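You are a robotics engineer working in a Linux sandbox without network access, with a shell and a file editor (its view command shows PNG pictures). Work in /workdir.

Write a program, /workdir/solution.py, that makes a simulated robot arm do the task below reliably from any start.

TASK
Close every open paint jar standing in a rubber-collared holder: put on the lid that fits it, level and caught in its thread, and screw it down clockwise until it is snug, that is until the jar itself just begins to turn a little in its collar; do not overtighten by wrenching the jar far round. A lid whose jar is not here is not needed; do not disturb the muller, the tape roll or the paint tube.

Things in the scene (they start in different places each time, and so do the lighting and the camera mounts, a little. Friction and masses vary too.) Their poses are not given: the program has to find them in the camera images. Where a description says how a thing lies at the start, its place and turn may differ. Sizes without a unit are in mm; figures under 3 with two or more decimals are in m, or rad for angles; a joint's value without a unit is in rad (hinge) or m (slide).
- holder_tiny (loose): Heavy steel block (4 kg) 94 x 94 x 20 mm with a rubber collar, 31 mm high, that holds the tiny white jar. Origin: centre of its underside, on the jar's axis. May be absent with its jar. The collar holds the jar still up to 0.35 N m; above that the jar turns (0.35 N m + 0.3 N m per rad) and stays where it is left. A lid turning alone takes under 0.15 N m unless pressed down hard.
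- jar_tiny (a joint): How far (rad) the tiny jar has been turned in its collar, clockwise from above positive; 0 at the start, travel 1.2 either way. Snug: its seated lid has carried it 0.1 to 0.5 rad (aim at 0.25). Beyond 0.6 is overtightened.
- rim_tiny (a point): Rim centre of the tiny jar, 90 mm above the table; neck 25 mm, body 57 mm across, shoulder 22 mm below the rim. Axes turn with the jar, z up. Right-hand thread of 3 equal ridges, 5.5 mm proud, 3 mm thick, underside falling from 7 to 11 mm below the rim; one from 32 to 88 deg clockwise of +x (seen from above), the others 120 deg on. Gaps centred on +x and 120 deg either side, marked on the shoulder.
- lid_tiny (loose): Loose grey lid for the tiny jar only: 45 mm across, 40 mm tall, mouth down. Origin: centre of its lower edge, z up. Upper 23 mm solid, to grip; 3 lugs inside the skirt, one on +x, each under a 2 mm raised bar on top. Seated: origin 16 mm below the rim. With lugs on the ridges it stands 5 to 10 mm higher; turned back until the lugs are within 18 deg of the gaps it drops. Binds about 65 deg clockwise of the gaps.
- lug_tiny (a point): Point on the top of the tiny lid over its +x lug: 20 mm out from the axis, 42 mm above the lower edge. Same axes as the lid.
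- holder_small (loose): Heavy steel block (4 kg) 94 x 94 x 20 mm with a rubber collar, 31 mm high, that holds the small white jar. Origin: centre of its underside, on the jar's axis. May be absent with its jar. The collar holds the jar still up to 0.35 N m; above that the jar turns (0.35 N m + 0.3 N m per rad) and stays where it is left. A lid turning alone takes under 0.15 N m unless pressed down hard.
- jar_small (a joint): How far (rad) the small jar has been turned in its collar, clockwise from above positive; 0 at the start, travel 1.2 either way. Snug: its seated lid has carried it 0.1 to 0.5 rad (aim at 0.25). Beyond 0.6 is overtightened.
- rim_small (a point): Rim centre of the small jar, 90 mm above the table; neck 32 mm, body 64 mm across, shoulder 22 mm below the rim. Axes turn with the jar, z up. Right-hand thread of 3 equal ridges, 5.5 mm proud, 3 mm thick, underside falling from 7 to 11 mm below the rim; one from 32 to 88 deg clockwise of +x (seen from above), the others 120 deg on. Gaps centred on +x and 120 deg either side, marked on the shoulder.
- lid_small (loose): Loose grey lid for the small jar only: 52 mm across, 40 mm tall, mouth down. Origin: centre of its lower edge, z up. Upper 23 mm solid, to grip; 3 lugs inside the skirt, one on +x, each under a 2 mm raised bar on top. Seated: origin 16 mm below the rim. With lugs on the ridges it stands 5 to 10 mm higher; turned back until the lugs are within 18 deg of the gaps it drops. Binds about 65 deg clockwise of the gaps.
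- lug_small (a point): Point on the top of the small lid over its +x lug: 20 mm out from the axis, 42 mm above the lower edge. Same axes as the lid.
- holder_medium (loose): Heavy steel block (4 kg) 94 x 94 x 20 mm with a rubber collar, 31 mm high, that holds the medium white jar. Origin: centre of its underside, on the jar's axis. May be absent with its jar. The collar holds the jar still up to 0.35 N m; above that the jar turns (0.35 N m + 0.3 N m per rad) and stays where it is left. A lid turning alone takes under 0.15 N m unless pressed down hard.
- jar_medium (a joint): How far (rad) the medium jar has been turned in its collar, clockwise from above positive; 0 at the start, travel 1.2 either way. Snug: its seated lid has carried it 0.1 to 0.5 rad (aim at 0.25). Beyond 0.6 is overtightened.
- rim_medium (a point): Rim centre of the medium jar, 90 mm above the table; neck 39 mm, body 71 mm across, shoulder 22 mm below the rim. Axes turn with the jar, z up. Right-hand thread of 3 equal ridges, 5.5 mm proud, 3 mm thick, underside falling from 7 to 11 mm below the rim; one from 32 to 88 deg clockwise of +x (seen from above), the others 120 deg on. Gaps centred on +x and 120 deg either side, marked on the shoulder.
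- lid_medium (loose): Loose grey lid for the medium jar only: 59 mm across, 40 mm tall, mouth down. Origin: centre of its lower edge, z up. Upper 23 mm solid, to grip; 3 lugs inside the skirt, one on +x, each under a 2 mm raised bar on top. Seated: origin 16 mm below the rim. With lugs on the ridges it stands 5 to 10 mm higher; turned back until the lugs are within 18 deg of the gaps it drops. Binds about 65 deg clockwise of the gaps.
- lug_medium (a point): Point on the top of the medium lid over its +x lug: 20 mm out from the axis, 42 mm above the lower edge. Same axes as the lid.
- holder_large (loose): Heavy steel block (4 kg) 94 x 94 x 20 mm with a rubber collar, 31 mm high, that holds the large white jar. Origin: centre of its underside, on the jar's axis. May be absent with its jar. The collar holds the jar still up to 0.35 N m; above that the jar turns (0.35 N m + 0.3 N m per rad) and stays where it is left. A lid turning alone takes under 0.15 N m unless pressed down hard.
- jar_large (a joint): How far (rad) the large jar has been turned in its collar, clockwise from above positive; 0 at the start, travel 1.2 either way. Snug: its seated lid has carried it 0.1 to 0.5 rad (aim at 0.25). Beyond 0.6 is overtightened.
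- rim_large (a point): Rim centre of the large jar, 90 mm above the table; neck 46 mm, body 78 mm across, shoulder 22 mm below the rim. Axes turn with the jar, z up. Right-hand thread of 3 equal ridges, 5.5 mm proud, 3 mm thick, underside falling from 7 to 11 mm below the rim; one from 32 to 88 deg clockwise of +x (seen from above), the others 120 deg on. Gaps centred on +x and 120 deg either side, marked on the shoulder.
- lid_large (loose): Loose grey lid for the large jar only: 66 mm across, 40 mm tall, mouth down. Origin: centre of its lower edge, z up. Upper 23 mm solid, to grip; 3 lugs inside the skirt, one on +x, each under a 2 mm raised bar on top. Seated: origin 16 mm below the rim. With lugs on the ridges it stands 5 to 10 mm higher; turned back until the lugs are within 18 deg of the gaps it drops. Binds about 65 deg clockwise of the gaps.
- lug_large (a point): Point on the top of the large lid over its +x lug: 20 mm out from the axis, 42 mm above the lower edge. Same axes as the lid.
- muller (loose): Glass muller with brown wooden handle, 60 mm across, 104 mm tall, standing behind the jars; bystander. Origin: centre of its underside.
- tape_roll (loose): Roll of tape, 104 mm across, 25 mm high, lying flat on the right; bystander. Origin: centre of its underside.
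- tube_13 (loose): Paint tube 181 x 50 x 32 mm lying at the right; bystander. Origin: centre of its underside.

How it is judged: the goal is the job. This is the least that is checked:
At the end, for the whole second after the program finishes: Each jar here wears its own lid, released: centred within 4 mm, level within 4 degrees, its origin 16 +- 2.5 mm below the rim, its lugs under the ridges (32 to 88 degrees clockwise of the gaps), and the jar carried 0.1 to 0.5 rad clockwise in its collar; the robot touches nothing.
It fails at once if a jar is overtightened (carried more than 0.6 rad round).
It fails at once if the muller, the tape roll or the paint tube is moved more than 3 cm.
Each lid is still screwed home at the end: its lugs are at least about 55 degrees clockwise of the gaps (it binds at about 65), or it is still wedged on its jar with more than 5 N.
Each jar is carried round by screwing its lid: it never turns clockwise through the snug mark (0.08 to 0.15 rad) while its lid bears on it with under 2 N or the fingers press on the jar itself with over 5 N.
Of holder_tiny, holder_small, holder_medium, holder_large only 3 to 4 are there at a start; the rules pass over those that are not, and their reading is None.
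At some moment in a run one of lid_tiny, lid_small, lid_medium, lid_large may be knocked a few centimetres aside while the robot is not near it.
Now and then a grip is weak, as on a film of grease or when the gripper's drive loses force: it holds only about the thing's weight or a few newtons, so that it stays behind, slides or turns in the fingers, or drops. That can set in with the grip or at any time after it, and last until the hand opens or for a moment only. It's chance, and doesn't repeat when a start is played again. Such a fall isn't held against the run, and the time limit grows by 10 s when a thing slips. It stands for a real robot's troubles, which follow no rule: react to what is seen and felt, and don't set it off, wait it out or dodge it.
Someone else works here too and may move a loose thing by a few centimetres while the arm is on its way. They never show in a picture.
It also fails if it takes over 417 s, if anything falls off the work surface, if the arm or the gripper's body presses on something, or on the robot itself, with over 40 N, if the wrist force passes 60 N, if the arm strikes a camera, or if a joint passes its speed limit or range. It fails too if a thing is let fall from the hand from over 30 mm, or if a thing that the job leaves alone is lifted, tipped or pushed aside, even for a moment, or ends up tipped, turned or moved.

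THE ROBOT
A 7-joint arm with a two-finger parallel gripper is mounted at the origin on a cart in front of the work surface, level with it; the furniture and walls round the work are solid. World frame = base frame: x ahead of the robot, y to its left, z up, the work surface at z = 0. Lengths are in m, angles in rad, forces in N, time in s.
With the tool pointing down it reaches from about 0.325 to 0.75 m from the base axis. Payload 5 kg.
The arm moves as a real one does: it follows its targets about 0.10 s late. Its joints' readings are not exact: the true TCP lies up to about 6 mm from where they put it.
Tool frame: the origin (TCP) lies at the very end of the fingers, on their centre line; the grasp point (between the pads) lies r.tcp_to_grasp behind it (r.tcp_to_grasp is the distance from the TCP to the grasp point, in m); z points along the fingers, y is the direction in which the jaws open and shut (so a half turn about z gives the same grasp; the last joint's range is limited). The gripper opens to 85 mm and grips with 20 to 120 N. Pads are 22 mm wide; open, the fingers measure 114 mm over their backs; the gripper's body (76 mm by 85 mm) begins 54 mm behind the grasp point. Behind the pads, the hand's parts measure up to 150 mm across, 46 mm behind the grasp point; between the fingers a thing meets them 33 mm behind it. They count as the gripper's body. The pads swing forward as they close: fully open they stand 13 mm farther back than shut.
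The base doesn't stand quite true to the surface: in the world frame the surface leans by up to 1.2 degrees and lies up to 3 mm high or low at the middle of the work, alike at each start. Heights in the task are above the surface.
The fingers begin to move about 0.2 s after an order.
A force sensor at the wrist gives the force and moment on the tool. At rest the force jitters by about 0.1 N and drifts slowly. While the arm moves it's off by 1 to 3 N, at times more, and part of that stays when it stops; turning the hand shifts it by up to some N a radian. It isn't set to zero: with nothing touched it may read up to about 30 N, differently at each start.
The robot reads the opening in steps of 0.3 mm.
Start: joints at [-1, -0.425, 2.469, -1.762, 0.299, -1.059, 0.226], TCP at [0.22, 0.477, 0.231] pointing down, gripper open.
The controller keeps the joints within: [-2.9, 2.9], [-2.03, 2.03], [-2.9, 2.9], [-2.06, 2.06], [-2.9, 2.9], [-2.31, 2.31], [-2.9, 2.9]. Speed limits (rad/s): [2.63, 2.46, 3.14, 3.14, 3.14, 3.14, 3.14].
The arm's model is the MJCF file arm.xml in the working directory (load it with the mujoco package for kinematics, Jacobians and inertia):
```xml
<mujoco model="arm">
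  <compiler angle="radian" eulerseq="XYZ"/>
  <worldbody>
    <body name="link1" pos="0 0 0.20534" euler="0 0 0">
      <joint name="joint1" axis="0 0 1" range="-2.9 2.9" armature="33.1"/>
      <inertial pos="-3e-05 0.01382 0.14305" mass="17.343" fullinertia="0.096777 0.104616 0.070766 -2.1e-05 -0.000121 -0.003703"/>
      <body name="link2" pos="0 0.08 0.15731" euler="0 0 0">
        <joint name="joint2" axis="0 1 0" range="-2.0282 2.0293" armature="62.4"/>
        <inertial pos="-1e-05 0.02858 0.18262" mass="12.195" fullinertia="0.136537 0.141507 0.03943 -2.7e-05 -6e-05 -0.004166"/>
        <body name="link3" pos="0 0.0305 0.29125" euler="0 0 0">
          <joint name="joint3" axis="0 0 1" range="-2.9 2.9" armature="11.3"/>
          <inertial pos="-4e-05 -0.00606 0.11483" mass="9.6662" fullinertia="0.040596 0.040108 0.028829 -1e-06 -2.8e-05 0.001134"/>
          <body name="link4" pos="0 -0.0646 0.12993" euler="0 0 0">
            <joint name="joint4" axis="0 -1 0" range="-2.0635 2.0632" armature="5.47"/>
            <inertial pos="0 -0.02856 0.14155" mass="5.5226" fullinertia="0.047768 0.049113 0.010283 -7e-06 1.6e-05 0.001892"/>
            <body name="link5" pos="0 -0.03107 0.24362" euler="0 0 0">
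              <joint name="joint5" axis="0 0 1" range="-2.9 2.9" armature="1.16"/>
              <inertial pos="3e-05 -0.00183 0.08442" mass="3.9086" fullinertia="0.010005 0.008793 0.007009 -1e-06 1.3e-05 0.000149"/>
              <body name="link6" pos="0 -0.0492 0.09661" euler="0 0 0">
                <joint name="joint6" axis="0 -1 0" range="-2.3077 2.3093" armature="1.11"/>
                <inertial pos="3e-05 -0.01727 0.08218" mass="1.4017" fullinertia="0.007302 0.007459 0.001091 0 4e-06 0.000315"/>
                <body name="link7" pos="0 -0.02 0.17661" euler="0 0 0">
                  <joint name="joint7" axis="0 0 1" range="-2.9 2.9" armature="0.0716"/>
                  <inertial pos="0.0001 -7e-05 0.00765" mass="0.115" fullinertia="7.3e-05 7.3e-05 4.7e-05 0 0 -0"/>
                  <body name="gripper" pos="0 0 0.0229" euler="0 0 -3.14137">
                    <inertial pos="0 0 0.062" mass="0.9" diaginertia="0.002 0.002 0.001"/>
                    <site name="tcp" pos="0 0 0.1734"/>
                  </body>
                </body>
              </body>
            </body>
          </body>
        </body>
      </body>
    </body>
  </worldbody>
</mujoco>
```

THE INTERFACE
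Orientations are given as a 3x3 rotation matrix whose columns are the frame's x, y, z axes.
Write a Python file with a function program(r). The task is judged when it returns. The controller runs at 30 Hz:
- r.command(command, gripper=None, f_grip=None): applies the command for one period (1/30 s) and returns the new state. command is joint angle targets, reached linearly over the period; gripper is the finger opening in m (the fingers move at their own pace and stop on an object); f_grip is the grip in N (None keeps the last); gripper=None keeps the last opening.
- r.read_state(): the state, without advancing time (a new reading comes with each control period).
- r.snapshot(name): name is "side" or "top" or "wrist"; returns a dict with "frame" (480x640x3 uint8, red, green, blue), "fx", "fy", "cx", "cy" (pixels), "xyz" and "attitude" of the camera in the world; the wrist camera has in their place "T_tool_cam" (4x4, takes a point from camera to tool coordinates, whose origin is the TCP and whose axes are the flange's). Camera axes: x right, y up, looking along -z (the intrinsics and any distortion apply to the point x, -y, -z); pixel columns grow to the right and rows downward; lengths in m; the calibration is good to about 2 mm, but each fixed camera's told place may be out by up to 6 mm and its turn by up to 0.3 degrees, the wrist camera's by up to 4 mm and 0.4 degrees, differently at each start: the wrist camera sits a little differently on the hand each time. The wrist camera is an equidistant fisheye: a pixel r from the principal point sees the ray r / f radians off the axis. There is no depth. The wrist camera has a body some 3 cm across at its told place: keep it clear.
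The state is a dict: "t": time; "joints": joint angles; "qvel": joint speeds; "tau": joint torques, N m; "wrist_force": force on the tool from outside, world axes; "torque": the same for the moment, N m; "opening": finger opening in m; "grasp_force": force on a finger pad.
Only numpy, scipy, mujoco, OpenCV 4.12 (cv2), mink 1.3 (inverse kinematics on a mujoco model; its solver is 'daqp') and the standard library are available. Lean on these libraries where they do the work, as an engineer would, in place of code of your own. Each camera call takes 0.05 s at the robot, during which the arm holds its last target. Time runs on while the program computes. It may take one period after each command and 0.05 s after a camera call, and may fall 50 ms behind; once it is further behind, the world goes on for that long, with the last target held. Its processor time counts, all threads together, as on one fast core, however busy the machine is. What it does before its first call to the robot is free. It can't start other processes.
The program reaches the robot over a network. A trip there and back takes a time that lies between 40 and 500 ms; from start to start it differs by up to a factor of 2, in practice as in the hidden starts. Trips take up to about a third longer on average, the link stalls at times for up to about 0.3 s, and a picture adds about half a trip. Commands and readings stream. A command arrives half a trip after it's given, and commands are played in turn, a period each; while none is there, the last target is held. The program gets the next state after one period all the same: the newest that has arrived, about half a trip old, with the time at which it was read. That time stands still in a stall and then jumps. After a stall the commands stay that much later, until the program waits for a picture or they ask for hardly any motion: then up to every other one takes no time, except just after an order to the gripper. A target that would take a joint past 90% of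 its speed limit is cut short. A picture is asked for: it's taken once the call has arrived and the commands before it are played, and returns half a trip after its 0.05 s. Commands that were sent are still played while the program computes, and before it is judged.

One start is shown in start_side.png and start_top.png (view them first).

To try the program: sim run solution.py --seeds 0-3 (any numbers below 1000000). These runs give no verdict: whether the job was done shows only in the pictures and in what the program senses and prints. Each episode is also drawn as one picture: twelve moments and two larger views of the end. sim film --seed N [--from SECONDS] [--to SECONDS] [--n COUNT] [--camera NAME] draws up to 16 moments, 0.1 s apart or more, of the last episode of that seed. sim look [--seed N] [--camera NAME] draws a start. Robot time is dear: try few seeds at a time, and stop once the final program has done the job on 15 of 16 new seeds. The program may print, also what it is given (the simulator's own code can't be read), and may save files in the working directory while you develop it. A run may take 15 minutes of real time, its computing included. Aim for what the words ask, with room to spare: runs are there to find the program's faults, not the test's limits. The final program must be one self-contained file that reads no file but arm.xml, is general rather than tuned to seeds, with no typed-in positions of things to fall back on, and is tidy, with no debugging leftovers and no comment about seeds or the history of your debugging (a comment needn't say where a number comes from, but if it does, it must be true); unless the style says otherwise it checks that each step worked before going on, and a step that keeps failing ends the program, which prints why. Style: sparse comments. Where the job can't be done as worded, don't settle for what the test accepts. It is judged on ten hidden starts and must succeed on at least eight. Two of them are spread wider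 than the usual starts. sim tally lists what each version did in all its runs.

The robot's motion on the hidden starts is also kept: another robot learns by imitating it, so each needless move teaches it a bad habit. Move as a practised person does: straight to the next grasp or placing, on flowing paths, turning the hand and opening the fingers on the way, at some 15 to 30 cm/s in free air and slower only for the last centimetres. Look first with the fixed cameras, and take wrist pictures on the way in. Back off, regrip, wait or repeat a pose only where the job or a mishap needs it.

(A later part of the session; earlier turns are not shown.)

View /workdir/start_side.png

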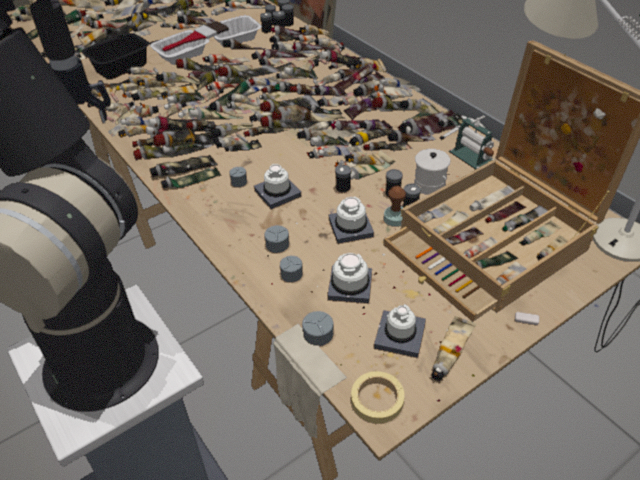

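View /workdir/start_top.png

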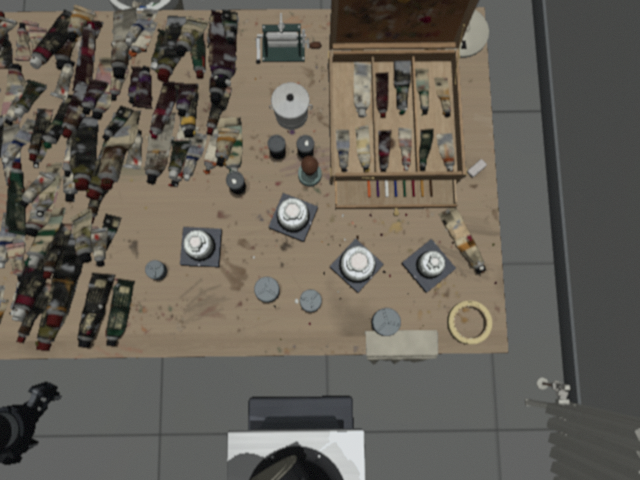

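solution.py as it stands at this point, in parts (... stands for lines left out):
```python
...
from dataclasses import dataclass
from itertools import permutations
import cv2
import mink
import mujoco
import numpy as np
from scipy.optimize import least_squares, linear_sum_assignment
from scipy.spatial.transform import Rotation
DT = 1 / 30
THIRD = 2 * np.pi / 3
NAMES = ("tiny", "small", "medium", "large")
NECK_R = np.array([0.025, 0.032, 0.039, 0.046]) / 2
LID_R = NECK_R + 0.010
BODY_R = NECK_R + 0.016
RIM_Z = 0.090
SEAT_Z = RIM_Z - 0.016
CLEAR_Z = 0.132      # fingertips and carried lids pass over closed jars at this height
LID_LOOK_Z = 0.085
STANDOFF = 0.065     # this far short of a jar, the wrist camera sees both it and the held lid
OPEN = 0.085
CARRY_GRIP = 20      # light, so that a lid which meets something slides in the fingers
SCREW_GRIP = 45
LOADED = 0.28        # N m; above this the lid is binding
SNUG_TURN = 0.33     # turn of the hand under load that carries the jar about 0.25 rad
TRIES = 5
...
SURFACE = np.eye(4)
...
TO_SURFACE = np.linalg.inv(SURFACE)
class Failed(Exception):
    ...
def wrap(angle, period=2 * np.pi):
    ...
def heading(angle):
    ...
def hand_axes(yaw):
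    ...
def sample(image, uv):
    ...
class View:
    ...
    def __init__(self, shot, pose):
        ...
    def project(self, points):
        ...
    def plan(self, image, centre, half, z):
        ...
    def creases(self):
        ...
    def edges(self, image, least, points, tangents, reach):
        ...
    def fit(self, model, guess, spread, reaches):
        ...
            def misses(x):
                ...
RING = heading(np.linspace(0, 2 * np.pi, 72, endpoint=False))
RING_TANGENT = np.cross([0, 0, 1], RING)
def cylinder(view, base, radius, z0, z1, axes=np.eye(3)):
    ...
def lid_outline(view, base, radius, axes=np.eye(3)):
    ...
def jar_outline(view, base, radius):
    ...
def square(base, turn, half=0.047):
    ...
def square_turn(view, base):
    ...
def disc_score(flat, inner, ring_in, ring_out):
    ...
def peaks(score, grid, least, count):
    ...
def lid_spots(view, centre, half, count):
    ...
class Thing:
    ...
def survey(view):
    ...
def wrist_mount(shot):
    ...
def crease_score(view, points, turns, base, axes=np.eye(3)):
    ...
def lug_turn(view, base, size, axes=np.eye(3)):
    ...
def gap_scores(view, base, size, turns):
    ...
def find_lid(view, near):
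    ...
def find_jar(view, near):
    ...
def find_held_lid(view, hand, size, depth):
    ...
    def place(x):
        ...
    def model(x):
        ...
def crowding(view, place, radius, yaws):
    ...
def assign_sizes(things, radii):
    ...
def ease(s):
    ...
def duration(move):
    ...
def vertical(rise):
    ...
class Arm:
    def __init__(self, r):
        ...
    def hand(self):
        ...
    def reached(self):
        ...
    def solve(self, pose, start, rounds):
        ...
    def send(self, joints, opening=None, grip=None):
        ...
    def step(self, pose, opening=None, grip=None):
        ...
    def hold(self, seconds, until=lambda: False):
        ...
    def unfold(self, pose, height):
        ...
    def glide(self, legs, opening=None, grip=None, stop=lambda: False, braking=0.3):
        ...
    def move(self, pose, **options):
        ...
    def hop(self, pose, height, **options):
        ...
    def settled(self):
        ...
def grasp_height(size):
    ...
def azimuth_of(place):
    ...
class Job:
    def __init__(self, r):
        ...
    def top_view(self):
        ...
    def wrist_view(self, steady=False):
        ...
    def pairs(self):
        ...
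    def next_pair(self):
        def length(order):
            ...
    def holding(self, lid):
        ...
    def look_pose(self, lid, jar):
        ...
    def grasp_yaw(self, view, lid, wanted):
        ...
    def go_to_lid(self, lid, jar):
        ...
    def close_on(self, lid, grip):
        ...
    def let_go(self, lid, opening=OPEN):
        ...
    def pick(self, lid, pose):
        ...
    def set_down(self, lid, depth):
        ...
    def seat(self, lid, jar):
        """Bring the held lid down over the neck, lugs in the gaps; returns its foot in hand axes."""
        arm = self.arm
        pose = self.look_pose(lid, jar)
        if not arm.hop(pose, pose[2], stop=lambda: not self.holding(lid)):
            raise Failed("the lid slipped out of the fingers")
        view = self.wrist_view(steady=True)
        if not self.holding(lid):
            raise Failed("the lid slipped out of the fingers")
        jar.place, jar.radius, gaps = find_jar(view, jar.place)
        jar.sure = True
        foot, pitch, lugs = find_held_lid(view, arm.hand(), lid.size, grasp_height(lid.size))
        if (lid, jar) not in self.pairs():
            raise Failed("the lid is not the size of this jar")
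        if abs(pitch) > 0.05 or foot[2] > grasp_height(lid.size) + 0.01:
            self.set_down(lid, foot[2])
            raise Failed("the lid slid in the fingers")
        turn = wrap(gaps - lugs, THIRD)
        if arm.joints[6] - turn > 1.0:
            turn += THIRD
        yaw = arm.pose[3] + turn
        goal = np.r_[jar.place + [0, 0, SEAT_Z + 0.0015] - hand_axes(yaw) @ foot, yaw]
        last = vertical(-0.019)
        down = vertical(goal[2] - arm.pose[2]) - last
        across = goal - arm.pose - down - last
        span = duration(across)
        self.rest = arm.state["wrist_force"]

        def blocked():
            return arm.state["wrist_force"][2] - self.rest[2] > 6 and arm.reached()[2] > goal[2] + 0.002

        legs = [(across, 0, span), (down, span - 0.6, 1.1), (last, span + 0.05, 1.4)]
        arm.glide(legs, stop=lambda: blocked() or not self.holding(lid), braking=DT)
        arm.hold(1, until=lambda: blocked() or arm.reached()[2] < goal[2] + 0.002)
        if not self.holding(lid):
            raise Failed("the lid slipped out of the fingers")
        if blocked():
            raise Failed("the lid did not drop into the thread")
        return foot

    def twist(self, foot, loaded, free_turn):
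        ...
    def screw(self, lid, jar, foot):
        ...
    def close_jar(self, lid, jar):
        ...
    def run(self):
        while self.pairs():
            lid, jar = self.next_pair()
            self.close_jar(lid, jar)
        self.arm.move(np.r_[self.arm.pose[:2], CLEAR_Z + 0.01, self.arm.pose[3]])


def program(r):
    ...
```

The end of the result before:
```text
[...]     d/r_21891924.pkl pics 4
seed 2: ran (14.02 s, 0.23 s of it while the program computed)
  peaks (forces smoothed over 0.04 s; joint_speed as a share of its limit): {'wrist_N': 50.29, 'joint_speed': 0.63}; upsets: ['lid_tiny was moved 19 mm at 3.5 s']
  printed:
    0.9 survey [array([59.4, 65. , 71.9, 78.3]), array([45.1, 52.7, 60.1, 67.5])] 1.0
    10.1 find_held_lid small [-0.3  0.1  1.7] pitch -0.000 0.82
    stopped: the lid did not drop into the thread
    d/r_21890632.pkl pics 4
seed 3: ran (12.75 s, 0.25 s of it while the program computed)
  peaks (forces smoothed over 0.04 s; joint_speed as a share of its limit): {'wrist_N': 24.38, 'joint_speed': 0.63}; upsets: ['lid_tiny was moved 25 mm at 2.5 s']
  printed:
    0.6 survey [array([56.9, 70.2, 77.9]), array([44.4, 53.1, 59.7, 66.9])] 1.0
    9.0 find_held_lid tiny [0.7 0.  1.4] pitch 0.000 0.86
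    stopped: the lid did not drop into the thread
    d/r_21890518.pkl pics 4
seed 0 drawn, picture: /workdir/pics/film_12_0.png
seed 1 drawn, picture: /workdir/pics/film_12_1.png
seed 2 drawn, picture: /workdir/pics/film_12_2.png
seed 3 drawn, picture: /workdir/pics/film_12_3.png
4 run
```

```bash
cd /workdir; cat > a12.py <<'E'
import pickle,numpy as np,sys
np.set_printoptions(precision=1,suppress=True,linewidth=200)
for f in sys.argv[1:]:
    log,pics=pickle.load(open(f,'rb'));print(f)
    for t,p,q,s in log[-50::2]: print(t,round(s['t'],2),p[:3]*1e3,(q-log[-1][1])[:3]*1e3,s['wrist_force']-log[-50][3]['wrist_force'],round(s['opening'],4),round(s['grasp_force'],1))
    A=[l for l in log if l[0]=='pick']
    for t,p,q,s in A[20::3]: print(t,round(s['t'],2),(q-A[-1][1])[:3]*1e3,s['wrist_force']-A[0][3]['wrist_force'],round(s['opening'],4),round(s['grasp_force'],1))
E
python a12.py d/r_21890632.pkl d/r_21891924.pkl
```

```text
d/r_21890632.pkl
seat 10.78 [585.  -34.7 140.7] [-38.1  41.2  55.4] [0. 0. 0.] 0.0513 23.8
seat 10.85 [589.1 -39.1 138.5] [-35.7  37.9  55.1] [-0.8 -0.4 -0. ] 0.0513 23.8
seat 10.92 [592.3 -42.5 135.6] [-31.4  33.6  55.5] [-0.3  0.1  0.9] 0.0513 23.8
seat 10.93 [594.5 -44.7 132.1] [-30.8  33.   55.5] [-0.1 -0.2  0.7] 0.0513 23.8
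seat 10.98 [595.6 -45.9 128.1] [-26.   28.4  55.7] [0.4 0.6 0.2] 0.0513 23.8
seat 11.12 [595.9 -46.3 124. ] [-15.3  16.1  54.4] [-1.1  0.4  0.6] 0.0513 23.8
seat 11.18 [595.9 -46.3 119.9] [-10.5  10.3  52.6] [ 0.3 -0.5  0.2] 0.0513 23.8
seat 11.25 [595.9 -46.3 116.2] [-6.6  5.4 50. ] [-0.4 -0.4  0.1] 0.0513 23.8
seat 11.32 [595.9 -46.3 112.8] [-3.7  1.9 46.6] [-0.2 -0.6  0.3] 0.0513 23.8
seat 11.38 [595.9 -46.3 110. ] [-2.4 -0.2 43.2] [ 0.  -1.5  0.1] 0.0513 23.8
seat 11.44 [595.9 -46.3 107.7] [-1.3 -1.4 38.9] [ 0.4 -0.5  0.1] 0.0513 23.8
seat 11.51 [595.9 -46.3 105.8] [-0.9 -2.  34.7] [ 0.1 -0.4 -0.4] 0.0513 23.8
seat 11.53 [595.9 -46.3 104.4] [-0.8 -2.  33.4] [ 0.3 -0.4 -0.4] 0.0513 23.8
seat 11.57 [595.9 -46.3 103.2] [-0.4 -1.7 31.3] [ 0.4 -0.3 -0.4] 0.0513 23.8
seat 11.68 [595.9 -46.3 101.8] [ 0.4  0.  26.3] [ 0.1 -0.3 -0.3] 0.0513 23.8
seat 11.77 [595.9 -46.3 100.2] [ 0.4  0.8 22.7] [0.5 0.3 0.5] 0.0513 23.8
seat 11.84 [595.9 -46.3  98.6] [ 0.3  0.8 19.9] [ 0.6 -0.3  0.1] 0.0513 23.8
seat 11.91 [595.9 -46.3  96.9] [ 0.1  0.4 17.8] [0.5 0.  0.2] 0.0513 23.8
seat 11.97 [595.9 -46.3  95.2] [ 0.1  0.1 16.3] [0.6 0.  0.5] 0.0513 23.8
seat 12.03 [595.9 -46.3  93.6] [ 0.1 -0.1 15.2] [ 0.6 -0.3  0.2] 0.0513 23.8
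seat 12.09 [595.9 -46.3  92.2] [ 0.2 -0.2 14.2] [ 0.3 -0.1  0. ] 0.0513 23.8
seat 12.14 [595.9 -46.3  90.9] [ 0.3 -0.2 13.3] [ 0.4  0.1 -0.3] 0.0513 23.8
seat 12.21 [595.9 -46.3  89.8] [ 0.4 -0.1 11.8] [ 0.7 -0.4 -0. ] 0.0513 23.8
seat 12.32 [595.9 -46.3  89. ] [ 0.2 -0.   8.9] [ 0.5 -0.2  0.1] 0.0513 23.8
seat 12.38 [595.9 -46.3  88.4] [ 0.2 -0.   7. ] [ 0.3  0.3 15.8] 0.0513 26.1
pick 4.86 [ 1.8  5.5 69.6] [ 0.5  0.1 -0.7] 0.0698 0.0
pick 5.02 [ 0.9  2.8 62.2] [-0.6  0.4 -1.5] 0.0698 0.0
pick 5.12 [ 1.6  2.3 59.7] [-0.1 -0.4 -0.4] 0.0698 0.0
pick 5.23 [ 2.   2.7 50.6] [-0.1  0.4 -0.5] 0.0698 0.0
pick 5.33 [ 1.4  1.9 38.2] [-0.1  0.2 -0.9] 0.0698 0.0
pick 5.43 [ 0.6  0.9 24.4] [-0.4  0.8 -0.3] 0.0698 0.0
pick 5.52 [-0.1 -0.5 13.9] [-1.2  0.  -0.4] 0.0698 0.0
pick 5.61 [-1.1 -1.3  5.1] [-0.4  0.4 -0.7] 0.0698 0.0
pick 5.71 [-1.6 -1.2  0.1] [ 0.4 -0.2 -0.5] 0.0698 0.0
pick 5.79 [-1.2 -0.8 -0.7] [-0.   0.2 -0.5] 0.0698 0.0
pick 5.93 [0.2 0.1 0.9] [-0.5 -0.3 -0.4] 0.0698 0.0
pick 6.03 [0.8 0.6 1.6] [-0.2  0.6 -0.3] 0.0685 0.0
pick 6.13 [0.8 0.6 1.4] [-1.3 -3.3  4.8] 0.0546 2.6
d/r_21891924.pkl
seat 10.17 [596.6   4.  135.4] [-16.7  12.   56. ] [0. 0. 0.] 0.0583 21.7
seat 10.22 [597.6   3.2 132. ] [-13.4   9.4  55.8] [ 0.6 -0.8 -0.6] 0.0583 21.7
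seat 10.29 [598.2   2.8 128.2] [-9.9  6.8 55.5] [ 1.9 -1.5 -0.7] 0.0583 21.7
seat 10.3 [598.4   2.6 124.1] [-9.5  6.5 55.5] [ 2.  -1.4 -1.1] 0.0583 21.7
seat 10.37 [598.4   2.6 119.9] [-6.4  4.5 54.7] [ 1.1 -0.9 -0.4] 0.0583 21.7
seat 10.48 [598.4   2.6 116. ] [-2.6  1.  51.7] [ 1.8 -0.5 -0.6] 0.0583 21.7
seat 10.55 [598.4   2.6 112.4] [-1.8 -0.6 48.8] [ 0.5 -1.  -1.6] 0.0583 21.7
seat 10.63 [598.4   2.6 109.3] [-0.8 -1.5 44.3] [ 1.1 -0.5 -1.8] 0.0583 21.7
seat 10.7 [598.4   2.6 106.7] [-0.6 -1.6 40.1] [ 0.6 -0.5 -0.8] 0.0583 21.7
seat 10.76 [598.4   2.6 104.6] [-0.5 -1.4 36.2] [ 0.5 -0.  -1.7] 0.0583 21.7
seat 10.82 [598.4   2.6 103.1] [-0.5 -0.9 31.9] [ 0.5  0.7 -1. ] 0.0583 21.7
seat 10.89 [598.4   2.6 101.8] [-0.6 -0.2 27.9] [ 0.9  0.1 -1.5] 0.0583 21.7
seat 10.95 [598.4   2.6 100.5] [-0.6  0.2 24.8] [ 0.9  0.4 -1. ] 0.0583 21.7
seat 11.01 [598.4   2.6  99. ] [-0.6  0.4 22.2] [ 0.6 -0.2 -1.5] 0.0583 21.7
seat 11.07 [598.4   2.6  97.4] [-0.4  0.3 19.8] [ 0.5  0.1 -0.9] 0.0583 21.7
seat 11.11 [598.4   2.6  95.7] [-0.4  0.2 18.9] [ 0.7  0.  -1.3] 0.0583 21.7
seat 11.2 [598.4   2.6  94. ] [-0.1 -0.1 17. ] [ 0.7 -0.2 -1. ] 0.0583 21.7
seat 11.28 [598.4   2.6  92.4] [ 0.1 -0.2 15.9] [ 0.6 -0.2 -1.3] 0.0583 21.7
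seat 11.34 [598.4   2.6  90.8] [ 0.3 -0.2 14.8] [ 0.7  0.  -1.2] 0.0583 21.7
seat 11.38 [598.4   2.6  89.5] [ 0.4 -0.1 14. ] [ 1.1 -0.2 -0.9] 0.0583 21.7
seat 11.45 [598.4   2.6  88.3] [ 0.4 -0.  12.5] [ 1.  -0.6 -1.2] 0.0583 21.7
seat 11.52 [598.4   2.6  87.3] [ 0.3 -0.  10.6] [ 1.1 -0.6 -1.1] 0.0583 21.7
seat 11.63 [598.4   2.6  86.7] [0.1 0.  7.2] [ 0.4 -0.1  1.9] 0.0583 22.6
seat 11.7 [598.4   2.6  86.2] [ 0.1 -0.   5.5] [ 0.5 -0.3  1.4] 0.0583 24.5
seat 11.76 [598.4   2.6  86. ] [ 0.2 -0.   4.2] [-0.4  0.4 13.4] 0.0583 26.6
pick 4.79 [-1.   3.8 58.3] [ 0.1 -0.4  1.1] 0.0771 0.0
pick 4.9 [ 0.1  0.  44.4] [ 0.1 -0.2  0.7] 0.0771 0.0
pick 4.98 [-0.6 -1.9 33.3] [-0.5 -1.5  1.1] 0.0771 0.0
pick 5.09 [-0.7 -1.4 20.9] [0.  0.1 0.7] 0.0771 0.0
pick 5.19 [-1.5 -1.1 12. ] [ 0.1 -0.4  0.9] 0.0771 0.0
pick 5.28 [-0.7 -0.2  6.2] [ 0.1 -0.3 -0.1] 0.0771 0.0
pick 5.39 [-0.5  0.   1.5] [-0.1 -0.3 -0.1] 0.0771 0.0
pick 5.48 [-0.5 -0.1 -0.2] [ 0.1 -0.3  0.3] 0.0771 0.0
pick 5.59 [-0.   0.1  0.1] [ 0.2 -0.2  0.4] 0.0771 0.0
pick 5.68 [0.5 0.4 0.7] [-0.  -0.2  0.4] 0.0702 0.0
```

```bash
cd /workdir; python - <<'E'
s=open('part2.py').read()
s=s.replace("turn = wrap(gaps - lugs, THIRD)","turn = wrap(gaps - lugs - arm.pose[3], THIRD)")
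a=s.index("        last = vertical(-0.019)");b=s.index("    def twist")
s=s[:a]+'''        self.lower(lid, goal)
        return foot

    def lower(self, lid, goal):
        """Swing over the jar and sink, slowing to a creep at the rim and feeling for anything in the way."""
        arm = self.arm
        start, span = arm.pose, duration((goal - arm.pose) * [1, 1, 0, 1])
        height = start[2] - goal[2]
        self.rest = arm.state["wrist_force"]
        for t in np.arange(DT, span + 6, DT):
            seen = arm.reached()[2] - goal[2]
            if not self.holding(lid):
                raise Failed("the lid slipped out of the fingers")
            if height < 0.0005 and seen < 0.003:
                return
            if arm.state["wrist_force"][2] - self.rest[2] > 6 and 0.003 < seen < 0.04:
                arm.step(arm.pose + vertical(seen - height))
                break
            speed = min(0.1 * ease((t - span + 0.6) / 0.5), 0.01 + 3.5 * max(height - 0.017, 0))
            if height > 0.013 or seen - height < 0.0045:
                height = max(height - speed * DT, 0)
            pose = start + (goal - start) * ease(t / span)
            arm.step(np.r_[pose[:2], goal[2] + height, pose[3]])
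        raise Failed("the lid did not drop into the thread")

'''+s[b:]
s=s.replace('''        while self.pairs():
            lid, jar = self.next_pair()
            self.close_jar(lid, jar)
''','''        while self.pairs():
            lid, jar = self.next_pair()
            self.close_jar(lid, jar)
''')
open('part2.py','w').write(s)
E
cat part1.py part2.py > solution.py;cat solution.py devtail.py > dev.py; sim run dev.py --seeds 0-3
```

```text
seed 0: ran (63.27 s, 0.46 s of it while the program computed)
  peaks (forces smoothed over 0.04 s; joint_speed as a share of its limit): {'wrist_N': 29.49, 'joint_speed': 0.65}; upsets: ['lid_tiny knocked at 52.8 s']
  printed:
    1.0 survey [array([57.6, 65.7, 71.7, 78.4]), array([45.4, 52.7, 60.1, 67. ])] 1.0
    9.7 find_held_lid small [-1.6  0.   1.9] pitch 0.000 0.89
    15.5 twist 0.33 bind 66 end 84 tq 0.459 Fz -6..7 Fxy 5 drop 1.2
    24.1 find_held_lid tiny [ 0.5 -0.   1.9] pitch 0.000 0.81
    30.6 twist 0.33 bind 63 end 82 tq 0.402 Fz -16..11 Fxy 7 drop 1.5
    39.7 find_held_lid large [-2.4 -0.   1.4] pitch 0.000 0.65
    45.7 twist 0.33 bind 61 end 80 tq 0.423 Fz -11..7 Fxy 6 drop 1.2
    54.4 find_held_lid medium [-1.6 -0.   1.8] pitch 0.000 0.86
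    60.0 twist 0.33 bind 62 end 80 tq 0.434 Fz -9..7 Fxy 6 drop 1.3
    d/r_21920815.pkl pics 10
seed 1: ran (16.19 s, 0.24 s of it while the program computed)
  peaks (forces smoothed over 0.04 s; joint_speed as a share of its limit): {'wrist_N': 49.42, 'joint_speed': 0.63}
  printed:
    0.8 survey [array([58.1, 64. , 71. ]), array([45.5, 51.8, 58.4, 65.2])] 1.0
    8.8 find_held_lid medium [-2.5 -0.1 11.1] pitch -0.000 0.71
    stopped: the lid slid in the fingers
    d/r_21906255.pkl pics 4
seed 2: ran (61.51 s, 0.46 s of it while the program computed)
  peaks (forces smoothed over 0.04 s; joint_speed as a share of its limit): {'wrist_N': 32.3, 'joint_speed': 0.63}; upsets: ['lid_tiny was moved 19 mm at 3.5 s', 'lid_large knocked at 58.8 s']
  printed:
    0.9 survey [array([59.4, 65. , 71.9, 78.3]), array([45.1, 52.7, 60.1, 67.5])] 1.0
    10.1 find_held_lid small [-0.   0.1  5.1] pitch -0.000 0.83
    16.0 twist 0.33 bind 63 end 81 tq 0.440 Fz -6..8 Fxy 4 drop 1.4
    23.8 find_held_lid large [-1.6  0.1  1.4] pitch 0.000 0.62
    29.7 twist 0.33 bind 61 end 79 tq 0.459 Fz -4..10 Fxy 3 drop 1.1
    38.0 find_held_lid medium [-0.7  0.1  1.7] pitch -0.000 0.88
    43.8 twist 0.33 bind 62 end 80 tq 0.434 Fz -3..10 Fxy 5 drop 1.1
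    52.4 find_held_lid tiny [-2.   0.   1.9] pitch 0.000 0.81
    58.2 twist 0.33 bind 62 end 80 tq 0.447 Fz -3..5 Fxy 5 drop 1.5
    d/r_21920383.pkl pics 10
seed 3: ran (45.28 s, 0.44 s of it while the program computed)
  peaks (forces smoothed over 0.04 s; joint_speed as a share of its limit): {'wrist_N': 30.19, 'joint_speed': 0.63}; upsets: ['lid_tiny was moved 25 mm at 2.5 s', 'lid_large knocked at 36.9 s']
  printed:
    0.7 survey [array([56.9, 70.2, 77.9]), array([44.4, 53.1, 59.7, 66.9])] 1.0
    9.0 find_held_lid tiny [0.7 0.  1.3] pitch 0.000 0.88
    14.5 twist 0.33 bind 66 end 85 tq 0.434 Fz -0..6 Fxy 5 drop 0.5
    22.7 find_held_lid large [-1.6 -0.   2. ] pitch 0.000 0.67
    28.0 twist 0.33 bind 63 end 81 tq 0.434 Fz -4..5 Fxy 5 drop 1.1
    36.7 find_held_lid medium [ 0.4 -0.   7. ] pitch 0.000 0.9
    42.3 twist 0.33 bind 69 end 87 tq 0.420 Fz -2..9 Fxy 4 drop 2.0
    d/r_21915419.pkl pics 8
seed 0 drawn, picture: /workdir/pics/film_16_0.png
seed 1 drawn, picture: /workdir/pics/film_16_1.png
seed 2 drawn, picture: /workdir/pics/film_16_2.png
seed 3 drawn, picture: /workdir/pics/film_16_3.png
4 run
```

```bash
cd /workdir; cat > a12.py <<'E'
import pickle,numpy as np,sys
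np.set_printoptions(precision=1,suppress=True,linewidth=200)
log,pics=pickle.load(open(sys.argv[1],'rb'))
for t,p,q,s in log[::int(sys.argv[4])]:
    if float(sys.argv[2])<s['t']<float(sys.argv[3]):print(t,round(s['t'],2),p[:3]*1e3,round(p[3],2),q[:3]*1e3,s['wrist_force']-log[0][3]['wrist_force'],round(s['torque'][2],3),round(s['opening'],4),round(s['grasp_force'],1))
E
python a12.py d/r_21906255.pkl 4.6 7.2 2;echo; python a12.py d/r_21906255.pkl 11.5 17 4; echo; python a12.py d/r_21920383.pkl 5 7.6 2;  python - <<'E'
import pickle,numpy as np
for f in ('21920815','21920383','21915419'):
    log,pics=pickle.load(open(f'/workdir/d/r_{f}.pkl','rb'));F=np.array([np.linalg.norm(l[3]['wrist_force']-log[0][3]['wrist_force']) for l in log])
    print([(log[i][0],round(log[i][3]['t'],1),round(F[i])) for i in range(1,len(F)-1) if F[i]>14 and F[i]==F[max(0,i-20):i+20].max()])
E
```

```text
pick 4.61 [399.2 249.4  49.5] -0.58 [394.3 259.6  82.3] [-0.2  0.3  1.8] -0.065 0.0771 0.0
pick 4.68 [399.3 249.3  41. ] -0.58 [395.9 257.4  78.2] [-0.1 -0.1  1.2] -0.059 0.0771 0.0
pick 4.76 [399.3 249.3  32.8] -0.58 [397.6 254.4  71.6] [ 0.1 -0.4  1.9] -0.058 0.0771 0.0
pick 4.83 [399.3 249.3  25.5] -0.58 [398.8 251.8  64. ] [0.  0.5 1.2] -0.053 0.0771 0.0
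pick 4.9 [399.3 249.3  19.4] -0.58 [399.4 249.3  54.1] [-0.4  0.1  1.4] -0.062 0.0771 0.0
pick 4.95 [399.3 249.3  14.8] -0.58 [399.1 248.1  47.3] [-0.6 -0.9  0.6] -0.05 0.0771 0.0
pick 5.03 [399.3 249.3  11.8] -0.58 [398.5 247.3  38.1] [-0.3 -0.5  1.2] -0.048 0.0771 0.0
pick 5.09 [399.3 249.3  10.2] -0.58 [398.6 247.9  30.6] [-0.5  0.4  1.4] -0.055 0.0771 0.0
pick 5.16 [399.3 249.3   9.7] -0.58 [398.  248.1  24.2] [-0.5 -0.4  1.2] -0.05 0.0771 0.0
pick 5.21 [399.3 249.3   9.7] -0.58 [397.9 248.3  20.5] [-0.1  0.3  1. ] -0.046 0.0771 0.0
pick 5.28 [399.3 249.3   9.7] -0.58 [398.5 249.1  15.9] [-0.4  0.1  0.6] -0.057 0.0771 0.0
pick 5.35 [399.3 249.3   9.7] -0.58 [398.8 249.3  12.7] [-0.4 -0.3  1.1] -0.061 0.0771 0.0
pick 5.42 [399.3 249.3   9.7] -0.58 [398.8 249.2  10.3] [-0.3 -0.2  0.7] -0.063 0.0771 0.0
pick 5.48 [399.3 249.3   9.7] -0.58 [398.8 249.2   9.5] [-0.5  0.1  1.1] -0.06 0.0771 0.0
pick 5.56 [399.3 249.3   9.7] -0.58 [399.1 249.3   9.6] [ 0.  -0.1  1.4] -0.058 0.0771 0.0
pick 5.62 [399.3 249.3   9.7] -0.58 [399.5 249.5  10. ] [-0.7  0.1  1.3] -0.061 0.0771 0.0
pick 5.68 [399.3 249.3   9.7] -0.58 [399.8 249.7  10.4] [-0.5  0.1  1.1] -0.062 0.0702 0.0
pick 5.77 [399.3 249.3   9.7] -0.58 [399.9 249.7  10.7] [-3.3 -0.9 17.7] -0.159 0.0589 20.2
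seat 5.83 [399.3 249.3   9.9] -0.58 [399.9 249.7  10.7] [-3.   0.2 18.8] -0.115 0.0586 17.7
seat 5.89 [399.3 249.3  11. ] -0.58 [399.9 249.8  10.7] [-3.2  0.4 18.5] -0.117 0.0586 17.7
seat 5.94 [399.3 249.3  13.7] -0.58 [399.9 249.7  10.7] [-1.3 -0.4  1. ] -0.085 0.0586 23.0
seat 6.03 [399.3 249.3  18.4] -0.58 [399.9 249.7  10.7] [-0.8 -0.2  1.1] -0.065 0.0589 7.3
seat 6.07 [399.3 249.3  25.1] -0.58 [399.9 249.7  10.6] [-0.6  0.1  1.5] -0.073 0.0589 4.7
seat 6.12 [399.3 249.3  33.8] -0.58 [399.8 249.8  10.6] [-0.3  0.3  1.5] -0.071 0.0589 4.2
seat 6.22 [399.3 249.3  44.3] -0.58 [399.7 249.7  10.7] [-0.4  0.7  1.1] -0.073 0.0589 4.0
seat 6.28 [399.3 249.3  56.1] -0.58 [398.8 249.   11.7] [-0.4  0.5  0.1] -0.063 0.0589 3.6
seat 6.35 [399.3 249.3  68.8] -0.58 [397.8 248.1  14.6] [-0.7  0.4 -0.2] -0.06 0.0589 3.0
seat 6.42 [399.5 249.   81.7] -0.58 [397.2 247.5  20.3] [-0.1  0.9  0.6] -0.053 0.0589 2.5
seat 6.47 [400.4 247.8  94.4] -0.58 [397.3 247.3  27.6] [ 0.3 -0.4 -1.5] -0.054 0.0579 25.6
seat 6.56 [402.1 245.2 106.3] -0.58 [398.6 248.   41.2] [-0.5  0.9  0.2] -0.038 0.0579 25.6
seat 6.62 [405.  241.  116.9] -0.58 [399.8 248.8  51.4] [-0.2  0.8 -0.6] -0.056 0.0579 25.6
seat 6.68 [409.1 235.1 125.7] -0.58 [400.4 249.1  62.8] [-1.2 -0.7 -0. ] -0.058 0.0579 25.6
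seat 6.77 [414.5 227.3 132.6] -0.58 [400.2 248.7  77.5] [-0.5 -0.3  0.3] -0.06 0.0579 25.6
seat 6.83 [421.2 217.7 137.4] -0.58 [400.3 248.4  88.4] [-0.9  0.7 -1.2] -0.057 0.0579 25.6
seat 6.89 [428.9 206.5 140.3] -0.58 [401.4 247.5 101.2] [-0.4 -0.2 -0.3] -0.057 0.0579 25.6
seat 6.96 [437.7 193.9 141.5] -0.58 [403.8 245.1 113.4] [-1.8  1.4  0.8] -0.053 0.0579 25.6
seat 7.03 [447.2 180.2 141.7] -0.58 [407.4 240.9 124.2] [-0.8  0.4  0.7] -0.059 0.0579 25.6
seat 7.08 [457.2 165.7 141.7] -0.58 [411.  236.4 131. ] [-0.8  0.8  1.5] -0.062 0.0579 25.6
seat 7.14 [467.6 150.8 141.7] -0.58 [416.8 228.5 138.1] [-0.8  1.6  0.9] -0.055 0.0579 25.6

set_down 11.51 [399.3 249.3  31.6] -0.58 [400.2 250.2  34.5] [ 0.1 -0.2  0.1] -0.054 0.0579 25.6
set_down 11.69 [399.3 249.3  30.9] -0.58 [399.7 249.7  33.2] [-0.4 -0.1 -0.2] -0.058 0.0579 25.6
set_down 11.82 [399.3 249.3  30.3] -0.58 [399.3 249.3  31.9] [-0.2 -0.1 -0.1] -0.058 0.0579 25.6
set_down 11.93 [399.3 249.3  29.6] -0.58 [399.2 249.2  31.2] [-0.1 -0.3  0. ] -0.058 0.0579 25.6
set_down 12.08 [399.3 249.3  28.9] -0.58 [399.3 249.4  30.8] [-0.  -0.4 -0.1] -0.058 0.0579 25.6
set_down 12.21 [399.3 249.3  28.3] -0.58 [399.4 249.4  30.3] [-0.2 -0.1  0.3] -0.056 0.0579 25.6
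set_down 12.36 [399.3 249.3  27.6] -0.58 [399.3 249.3  29.4] [-0.1 -0.1  0.2] -0.055 0.0579 25.6
set_down 12.46 [399.3 249.3  26.9] -0.58 [399.2 249.3  28.8] [-0.4 -0.2  0.5] -0.059 0.0579 25.6
set_down 12.59 [399.3 249.3  26.3] -0.58 [399.3 249.3  28.1] [-0.2  0.4  0.6] -0.06 0.0579 25.6
set_down 12.75 [399.3 249.3  25.6] -0.58 [399.3 249.3  27.4] [-0.7 -0.   0.7] -0.059 0.0579 25.6
set_down 12.88 [399.3 249.3  24.9] -0.58 [399.3 249.3  26.8] [-0.3  0.3  0.4] -0.06 0.0579 25.6
set_down 13.03 [399.3 249.3  24.3] -0.58 [399.3 249.3  26. ] [-0.5  0.1  0.6] -0.052 0.0579 25.6
set_down 13.15 [399.3 249.3  23.6] -0.58 [399.3 249.3  25.4] [-0.5  0.1  0.6] -0.059 0.0579 25.6
set_down 13.28 [399.3 249.3  22.9] -0.58 [399.3 249.3  24.7] [-0.1  0.3  0.5] -0.059 0.0579 25.6
set_down 13.39 [399.3 249.3  22.3] -0.58 [399.3 249.3  24.2] [-0.3  0.2  0.5] -0.058 0.0579 25.6
set_down 13.49 [399.3 249.3  21.6] -0.58 [399.3 249.3  23.7] [-0.3  0.2  0.6] -0.053 0.0579 25.6
set_down 13.63 [399.3 249.3  20.9] -0.58 [399.3 249.3  23. ] [-0.2 -0.   0.3] -0.059 0.0579 25.6
set_down 13.8 [399.3 249.3  20.3] -0.58 [399.3 249.3  22.2] [0.  0.2 0.1] -0.055 0.0579 25.6
set_down 13.94 [399.3 249.3  19.6] -0.58 [399.3 249.3  21.4] [-0.2  0.4 -0.1] -0.056 0.0579 25.6
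set_down 14.09 [399.3 249.3  18.9] -0.58 [399.3 249.3  20.7] [0.  0.3 8.6] -0.041 0.0579 26.5
let_go 14.22 [399.3 249.3  18.9] -0.58 [399.4 249.3  20.5] [-4.3  1.3 32.1] -0.082 0.0579 28.5
let_go 14.34 [399.3 249.3  18.9] -0.58 [399.6 249.4  20.2] [-8.2 -0.1 46. ] 0.088 0.0579 29.8
let_go 14.45 [399.3 249.3  18.9] -0.58 [399.6 249.4  19.8] [-5.4 -2.4 38.9] -0.106 0.0579 29.6
let_go 14.61 [399.3 249.3  18.9] -0.58 [399.7 249.5  19.6] [-0.1  0.7  1.8] -0.055 0.0639 0.0

pick 5.04 [367.1 240.7  26.8] -0.29 [368.2 243.8  75.6] [-0.4  0.3 -0.6] -0.001 0.0698 0.0
pick 5.11 [367.1 240.7  20.8] -0.29 [368.9 243.6  74.4] [ 0.4 -0.2 -0.3] 0.0 0.0698 0.0
pick 5.17 [367.1 240.7  16.2] -0.29 [369.5 243.9  70.8] [0.1 0.2 0. ] 0.007 0.0698 0.0
pick 5.26 [367.1 240.7  13.2] -0.29 [368.9 243.6  62.8] [0.5 0.7 0.6] 0.002 0.0698 0.0
pick 5.33 [367.1 240.7  11.7] -0.29 [368.7 242.8  54.7] [ 0.5  0.8 -0.2] 0.004 0.0698 0.0
pick 5.39 [367.1 240.7  11.2] -0.29 [368.2 242.3  45.7] [-0.7  1.7 -0.5] 0.0 0.0698 0.0
pick 5.46 [367.1 240.7  11.2] -0.29 [367.6 241.5  36.5] [-0.3  0.1 -0.7] -0.004 0.0698 0.0
pick 5.51 [367.1 240.7  11.2] -0.29 [367.3 240.8  30.1] [-1.3  0.5 -0.4] -0.004 0.0698 0.0
pick 5.58 [367.1 240.7  11.2] -0.29 [366.7 239.9  22.4] [-0.6  1.3 -0.1] -0.002 0.0698 0.0
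pick 5.63 [367.1 240.7  11.2] -0.29 [366.1 239.6  17.1] [-0.2  0.5 -0.4] -0.003 0.0698 0.0
pick 5.7 [367.1 240.7  11.2] -0.29 [365.6 239.5  12.9] [ 0.3  0.4 -0.3] 0.003 0.0698 0.0
pick 5.75 [367.1 240.7  11.2] -0.29 [365.6 239.7  11.2] [ 0.2  0.  -0.4] 0.005 0.0698 0.0
pick 5.85 [367.1 240.7  11.2] -0.29 [366.1 240.1  10.7] [-0.2  0.   0. ] -0.001 0.0698 0.0
pick 5.92 [367.1 240.7  11.2] -0.29 [366.7 240.5  11.5] [-0.6  0.1  0.4] -0.007 0.0698 0.0
pick 5.99 [367.1 240.7  11.2] -0.29 [367.4 241.   12.3] [-0.1  0.6  0.1] -0.004 0.0698 0.0
pick 6.06 [367.1 240.7  11.2] -0.29 [367.9 241.4  12.8] [-0.   0.5  0.2] -0.003 0.0695 0.0
pick 6.12 [367.1 240.7  11.2] -0.29 [367.8 241.4  12.7] [ 0.1  0.7 -0.1] -0.005 0.0606 0.0
pick 6.19 [367.1 240.7  11.2] -0.29 [367.6 240.9  12.5] [ -5.2 -16.2  27.9] -0.046 0.052 20.5
seat 6.25 [367.1 240.7  11.4] -0.29 [367.6 240.6  12.4] [-6.7  0.7 31. ] -0.039 0.0516 19.9
seat 6.32 [367.1 240.7  12.5] -0.29 [367.7 240.6  12.4] [-7.2 -1.4 31.2] -0.039 0.0516 20.5
seat 6.38 [367.1 240.7  15.2] -0.29 [367.7 240.6  12.4] [-7.1 -1.2 31.2] -0.045 0.0516 20.5
seat 6.45 [367.1 240.7  19.9] -0.29 [367.7 240.6  12.4] [-7.2 -1.3 31.3] -0.045 0.0516 20.5
seat 6.52 [367.1 240.7  26.6] -0.29 [367.7 240.6  12.4] [-7.3 -1.3 31.2] -0.039 0.0516 20.5
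seat 6.58 [367.1 240.7  35.3] -0.29 [367.7 240.6  12.4] [-6.5 -1.7 31.2] -0.032 0.0516 20.5
seat 6.62 [367.1 240.7  45.8] -0.29 [367.7 240.6  12.4] [-5.7 -3.7 31.3] -0.048 0.0516 20.7
seat 6.67 [367.1 240.7  57.6] -0.29 [367.6 240.6  12.4] [-4.6 -3.3 25.9] -0.039 0.0516 20.3
seat 6.74 [367.1 240.7  70.2] -0.29 [367.5 240.6  12.9] [ 0.8  0.7 -1.6] 0.006 0.0513 24.5
seat 6.81 [367.3 240.5  83.2] -0.29 [366.6 240.3  14.5] [ 1.2  0.7 -1.2] 0.01 0.0513 24.6
seat 6.92 [368.1 239.4  95.9] -0.29 [365.4 239.5  22. ] [-0.2  0.2 -1.1] -0.0 0.0513 24.5
seat 6.98 [369.8 237.2 107.8] -0.3 [365.6 239.6  30.4] [ 0.5 -0.1 -1.1] 0.0 0.0513 24.5
seat 7.06 [372.6 233.5 118.3] -0.3 [366.3 240.1  42.6] [ 0.2  0.6 -1.7] 0.003 0.0513 24.5
seat 7.12 [376.7 228.3 127.2] -0.31 [367.  240.7  55.1] [ 1.2  0.7 -1.1] -0.003 0.0513 24.6
seat 7.19 [382.1 221.2 134.1] -0.32 [367.5 241.1  68.4] [ 0.4  0.6 -1.1] 0.0 0.0513 24.6
seat 7.24 [388.8 212.5 138.9] -0.34 [367.9 241.3  78.6] [ 0.2  0.1 -0.6] -0.001 0.0513 24.6
seat 7.31 [396.8 202.1 141.8] -0.35 [368.6 241.3  92.1] [-0.   0.4 -0.7] 0.0 0.0513 24.6
seat 7.38 [405.9 190.2 143. ] -0.37 [370.  240.5 106.6] [-0.8  1.  -1.1] 0.004 0.0513 24.6
seat 7.43 [416.1 176.9 143.2] -0.39 [371.6 238.9 115.4] [-0.3  0.1 -0.3] 0.006 0.0513 24.6
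seat 7.5 [427.2 162.6 143.2] -0.41 [374.9 235.2 125.9] [ 0.1  1.1 -1. ] -0.001 0.0513 24.6
seat 7.58 [438.8 147.4 143.2] -0.44 [380.3 228.7 135.3] [0.5 0.7 0.1] 0.006 0.0513 24.6
[('seat', 6.2, 29), ('seat', 21.1, 22), ('twist', 29.9, 18), ('seat', 36.8, 25), ('pick', 50.9, 33)]
[('pick', 6.2, 33), ('seat', 21.5, 28), ('let_go', 30.2, 26), ('seat', 35.4, 22), ('seat', 49.0, 16)]
[('seat', 6.2, 19), ('seat', 19.6, 29), ('pick', 33.1, 40), ('let_go', 42.7, 29)]
```

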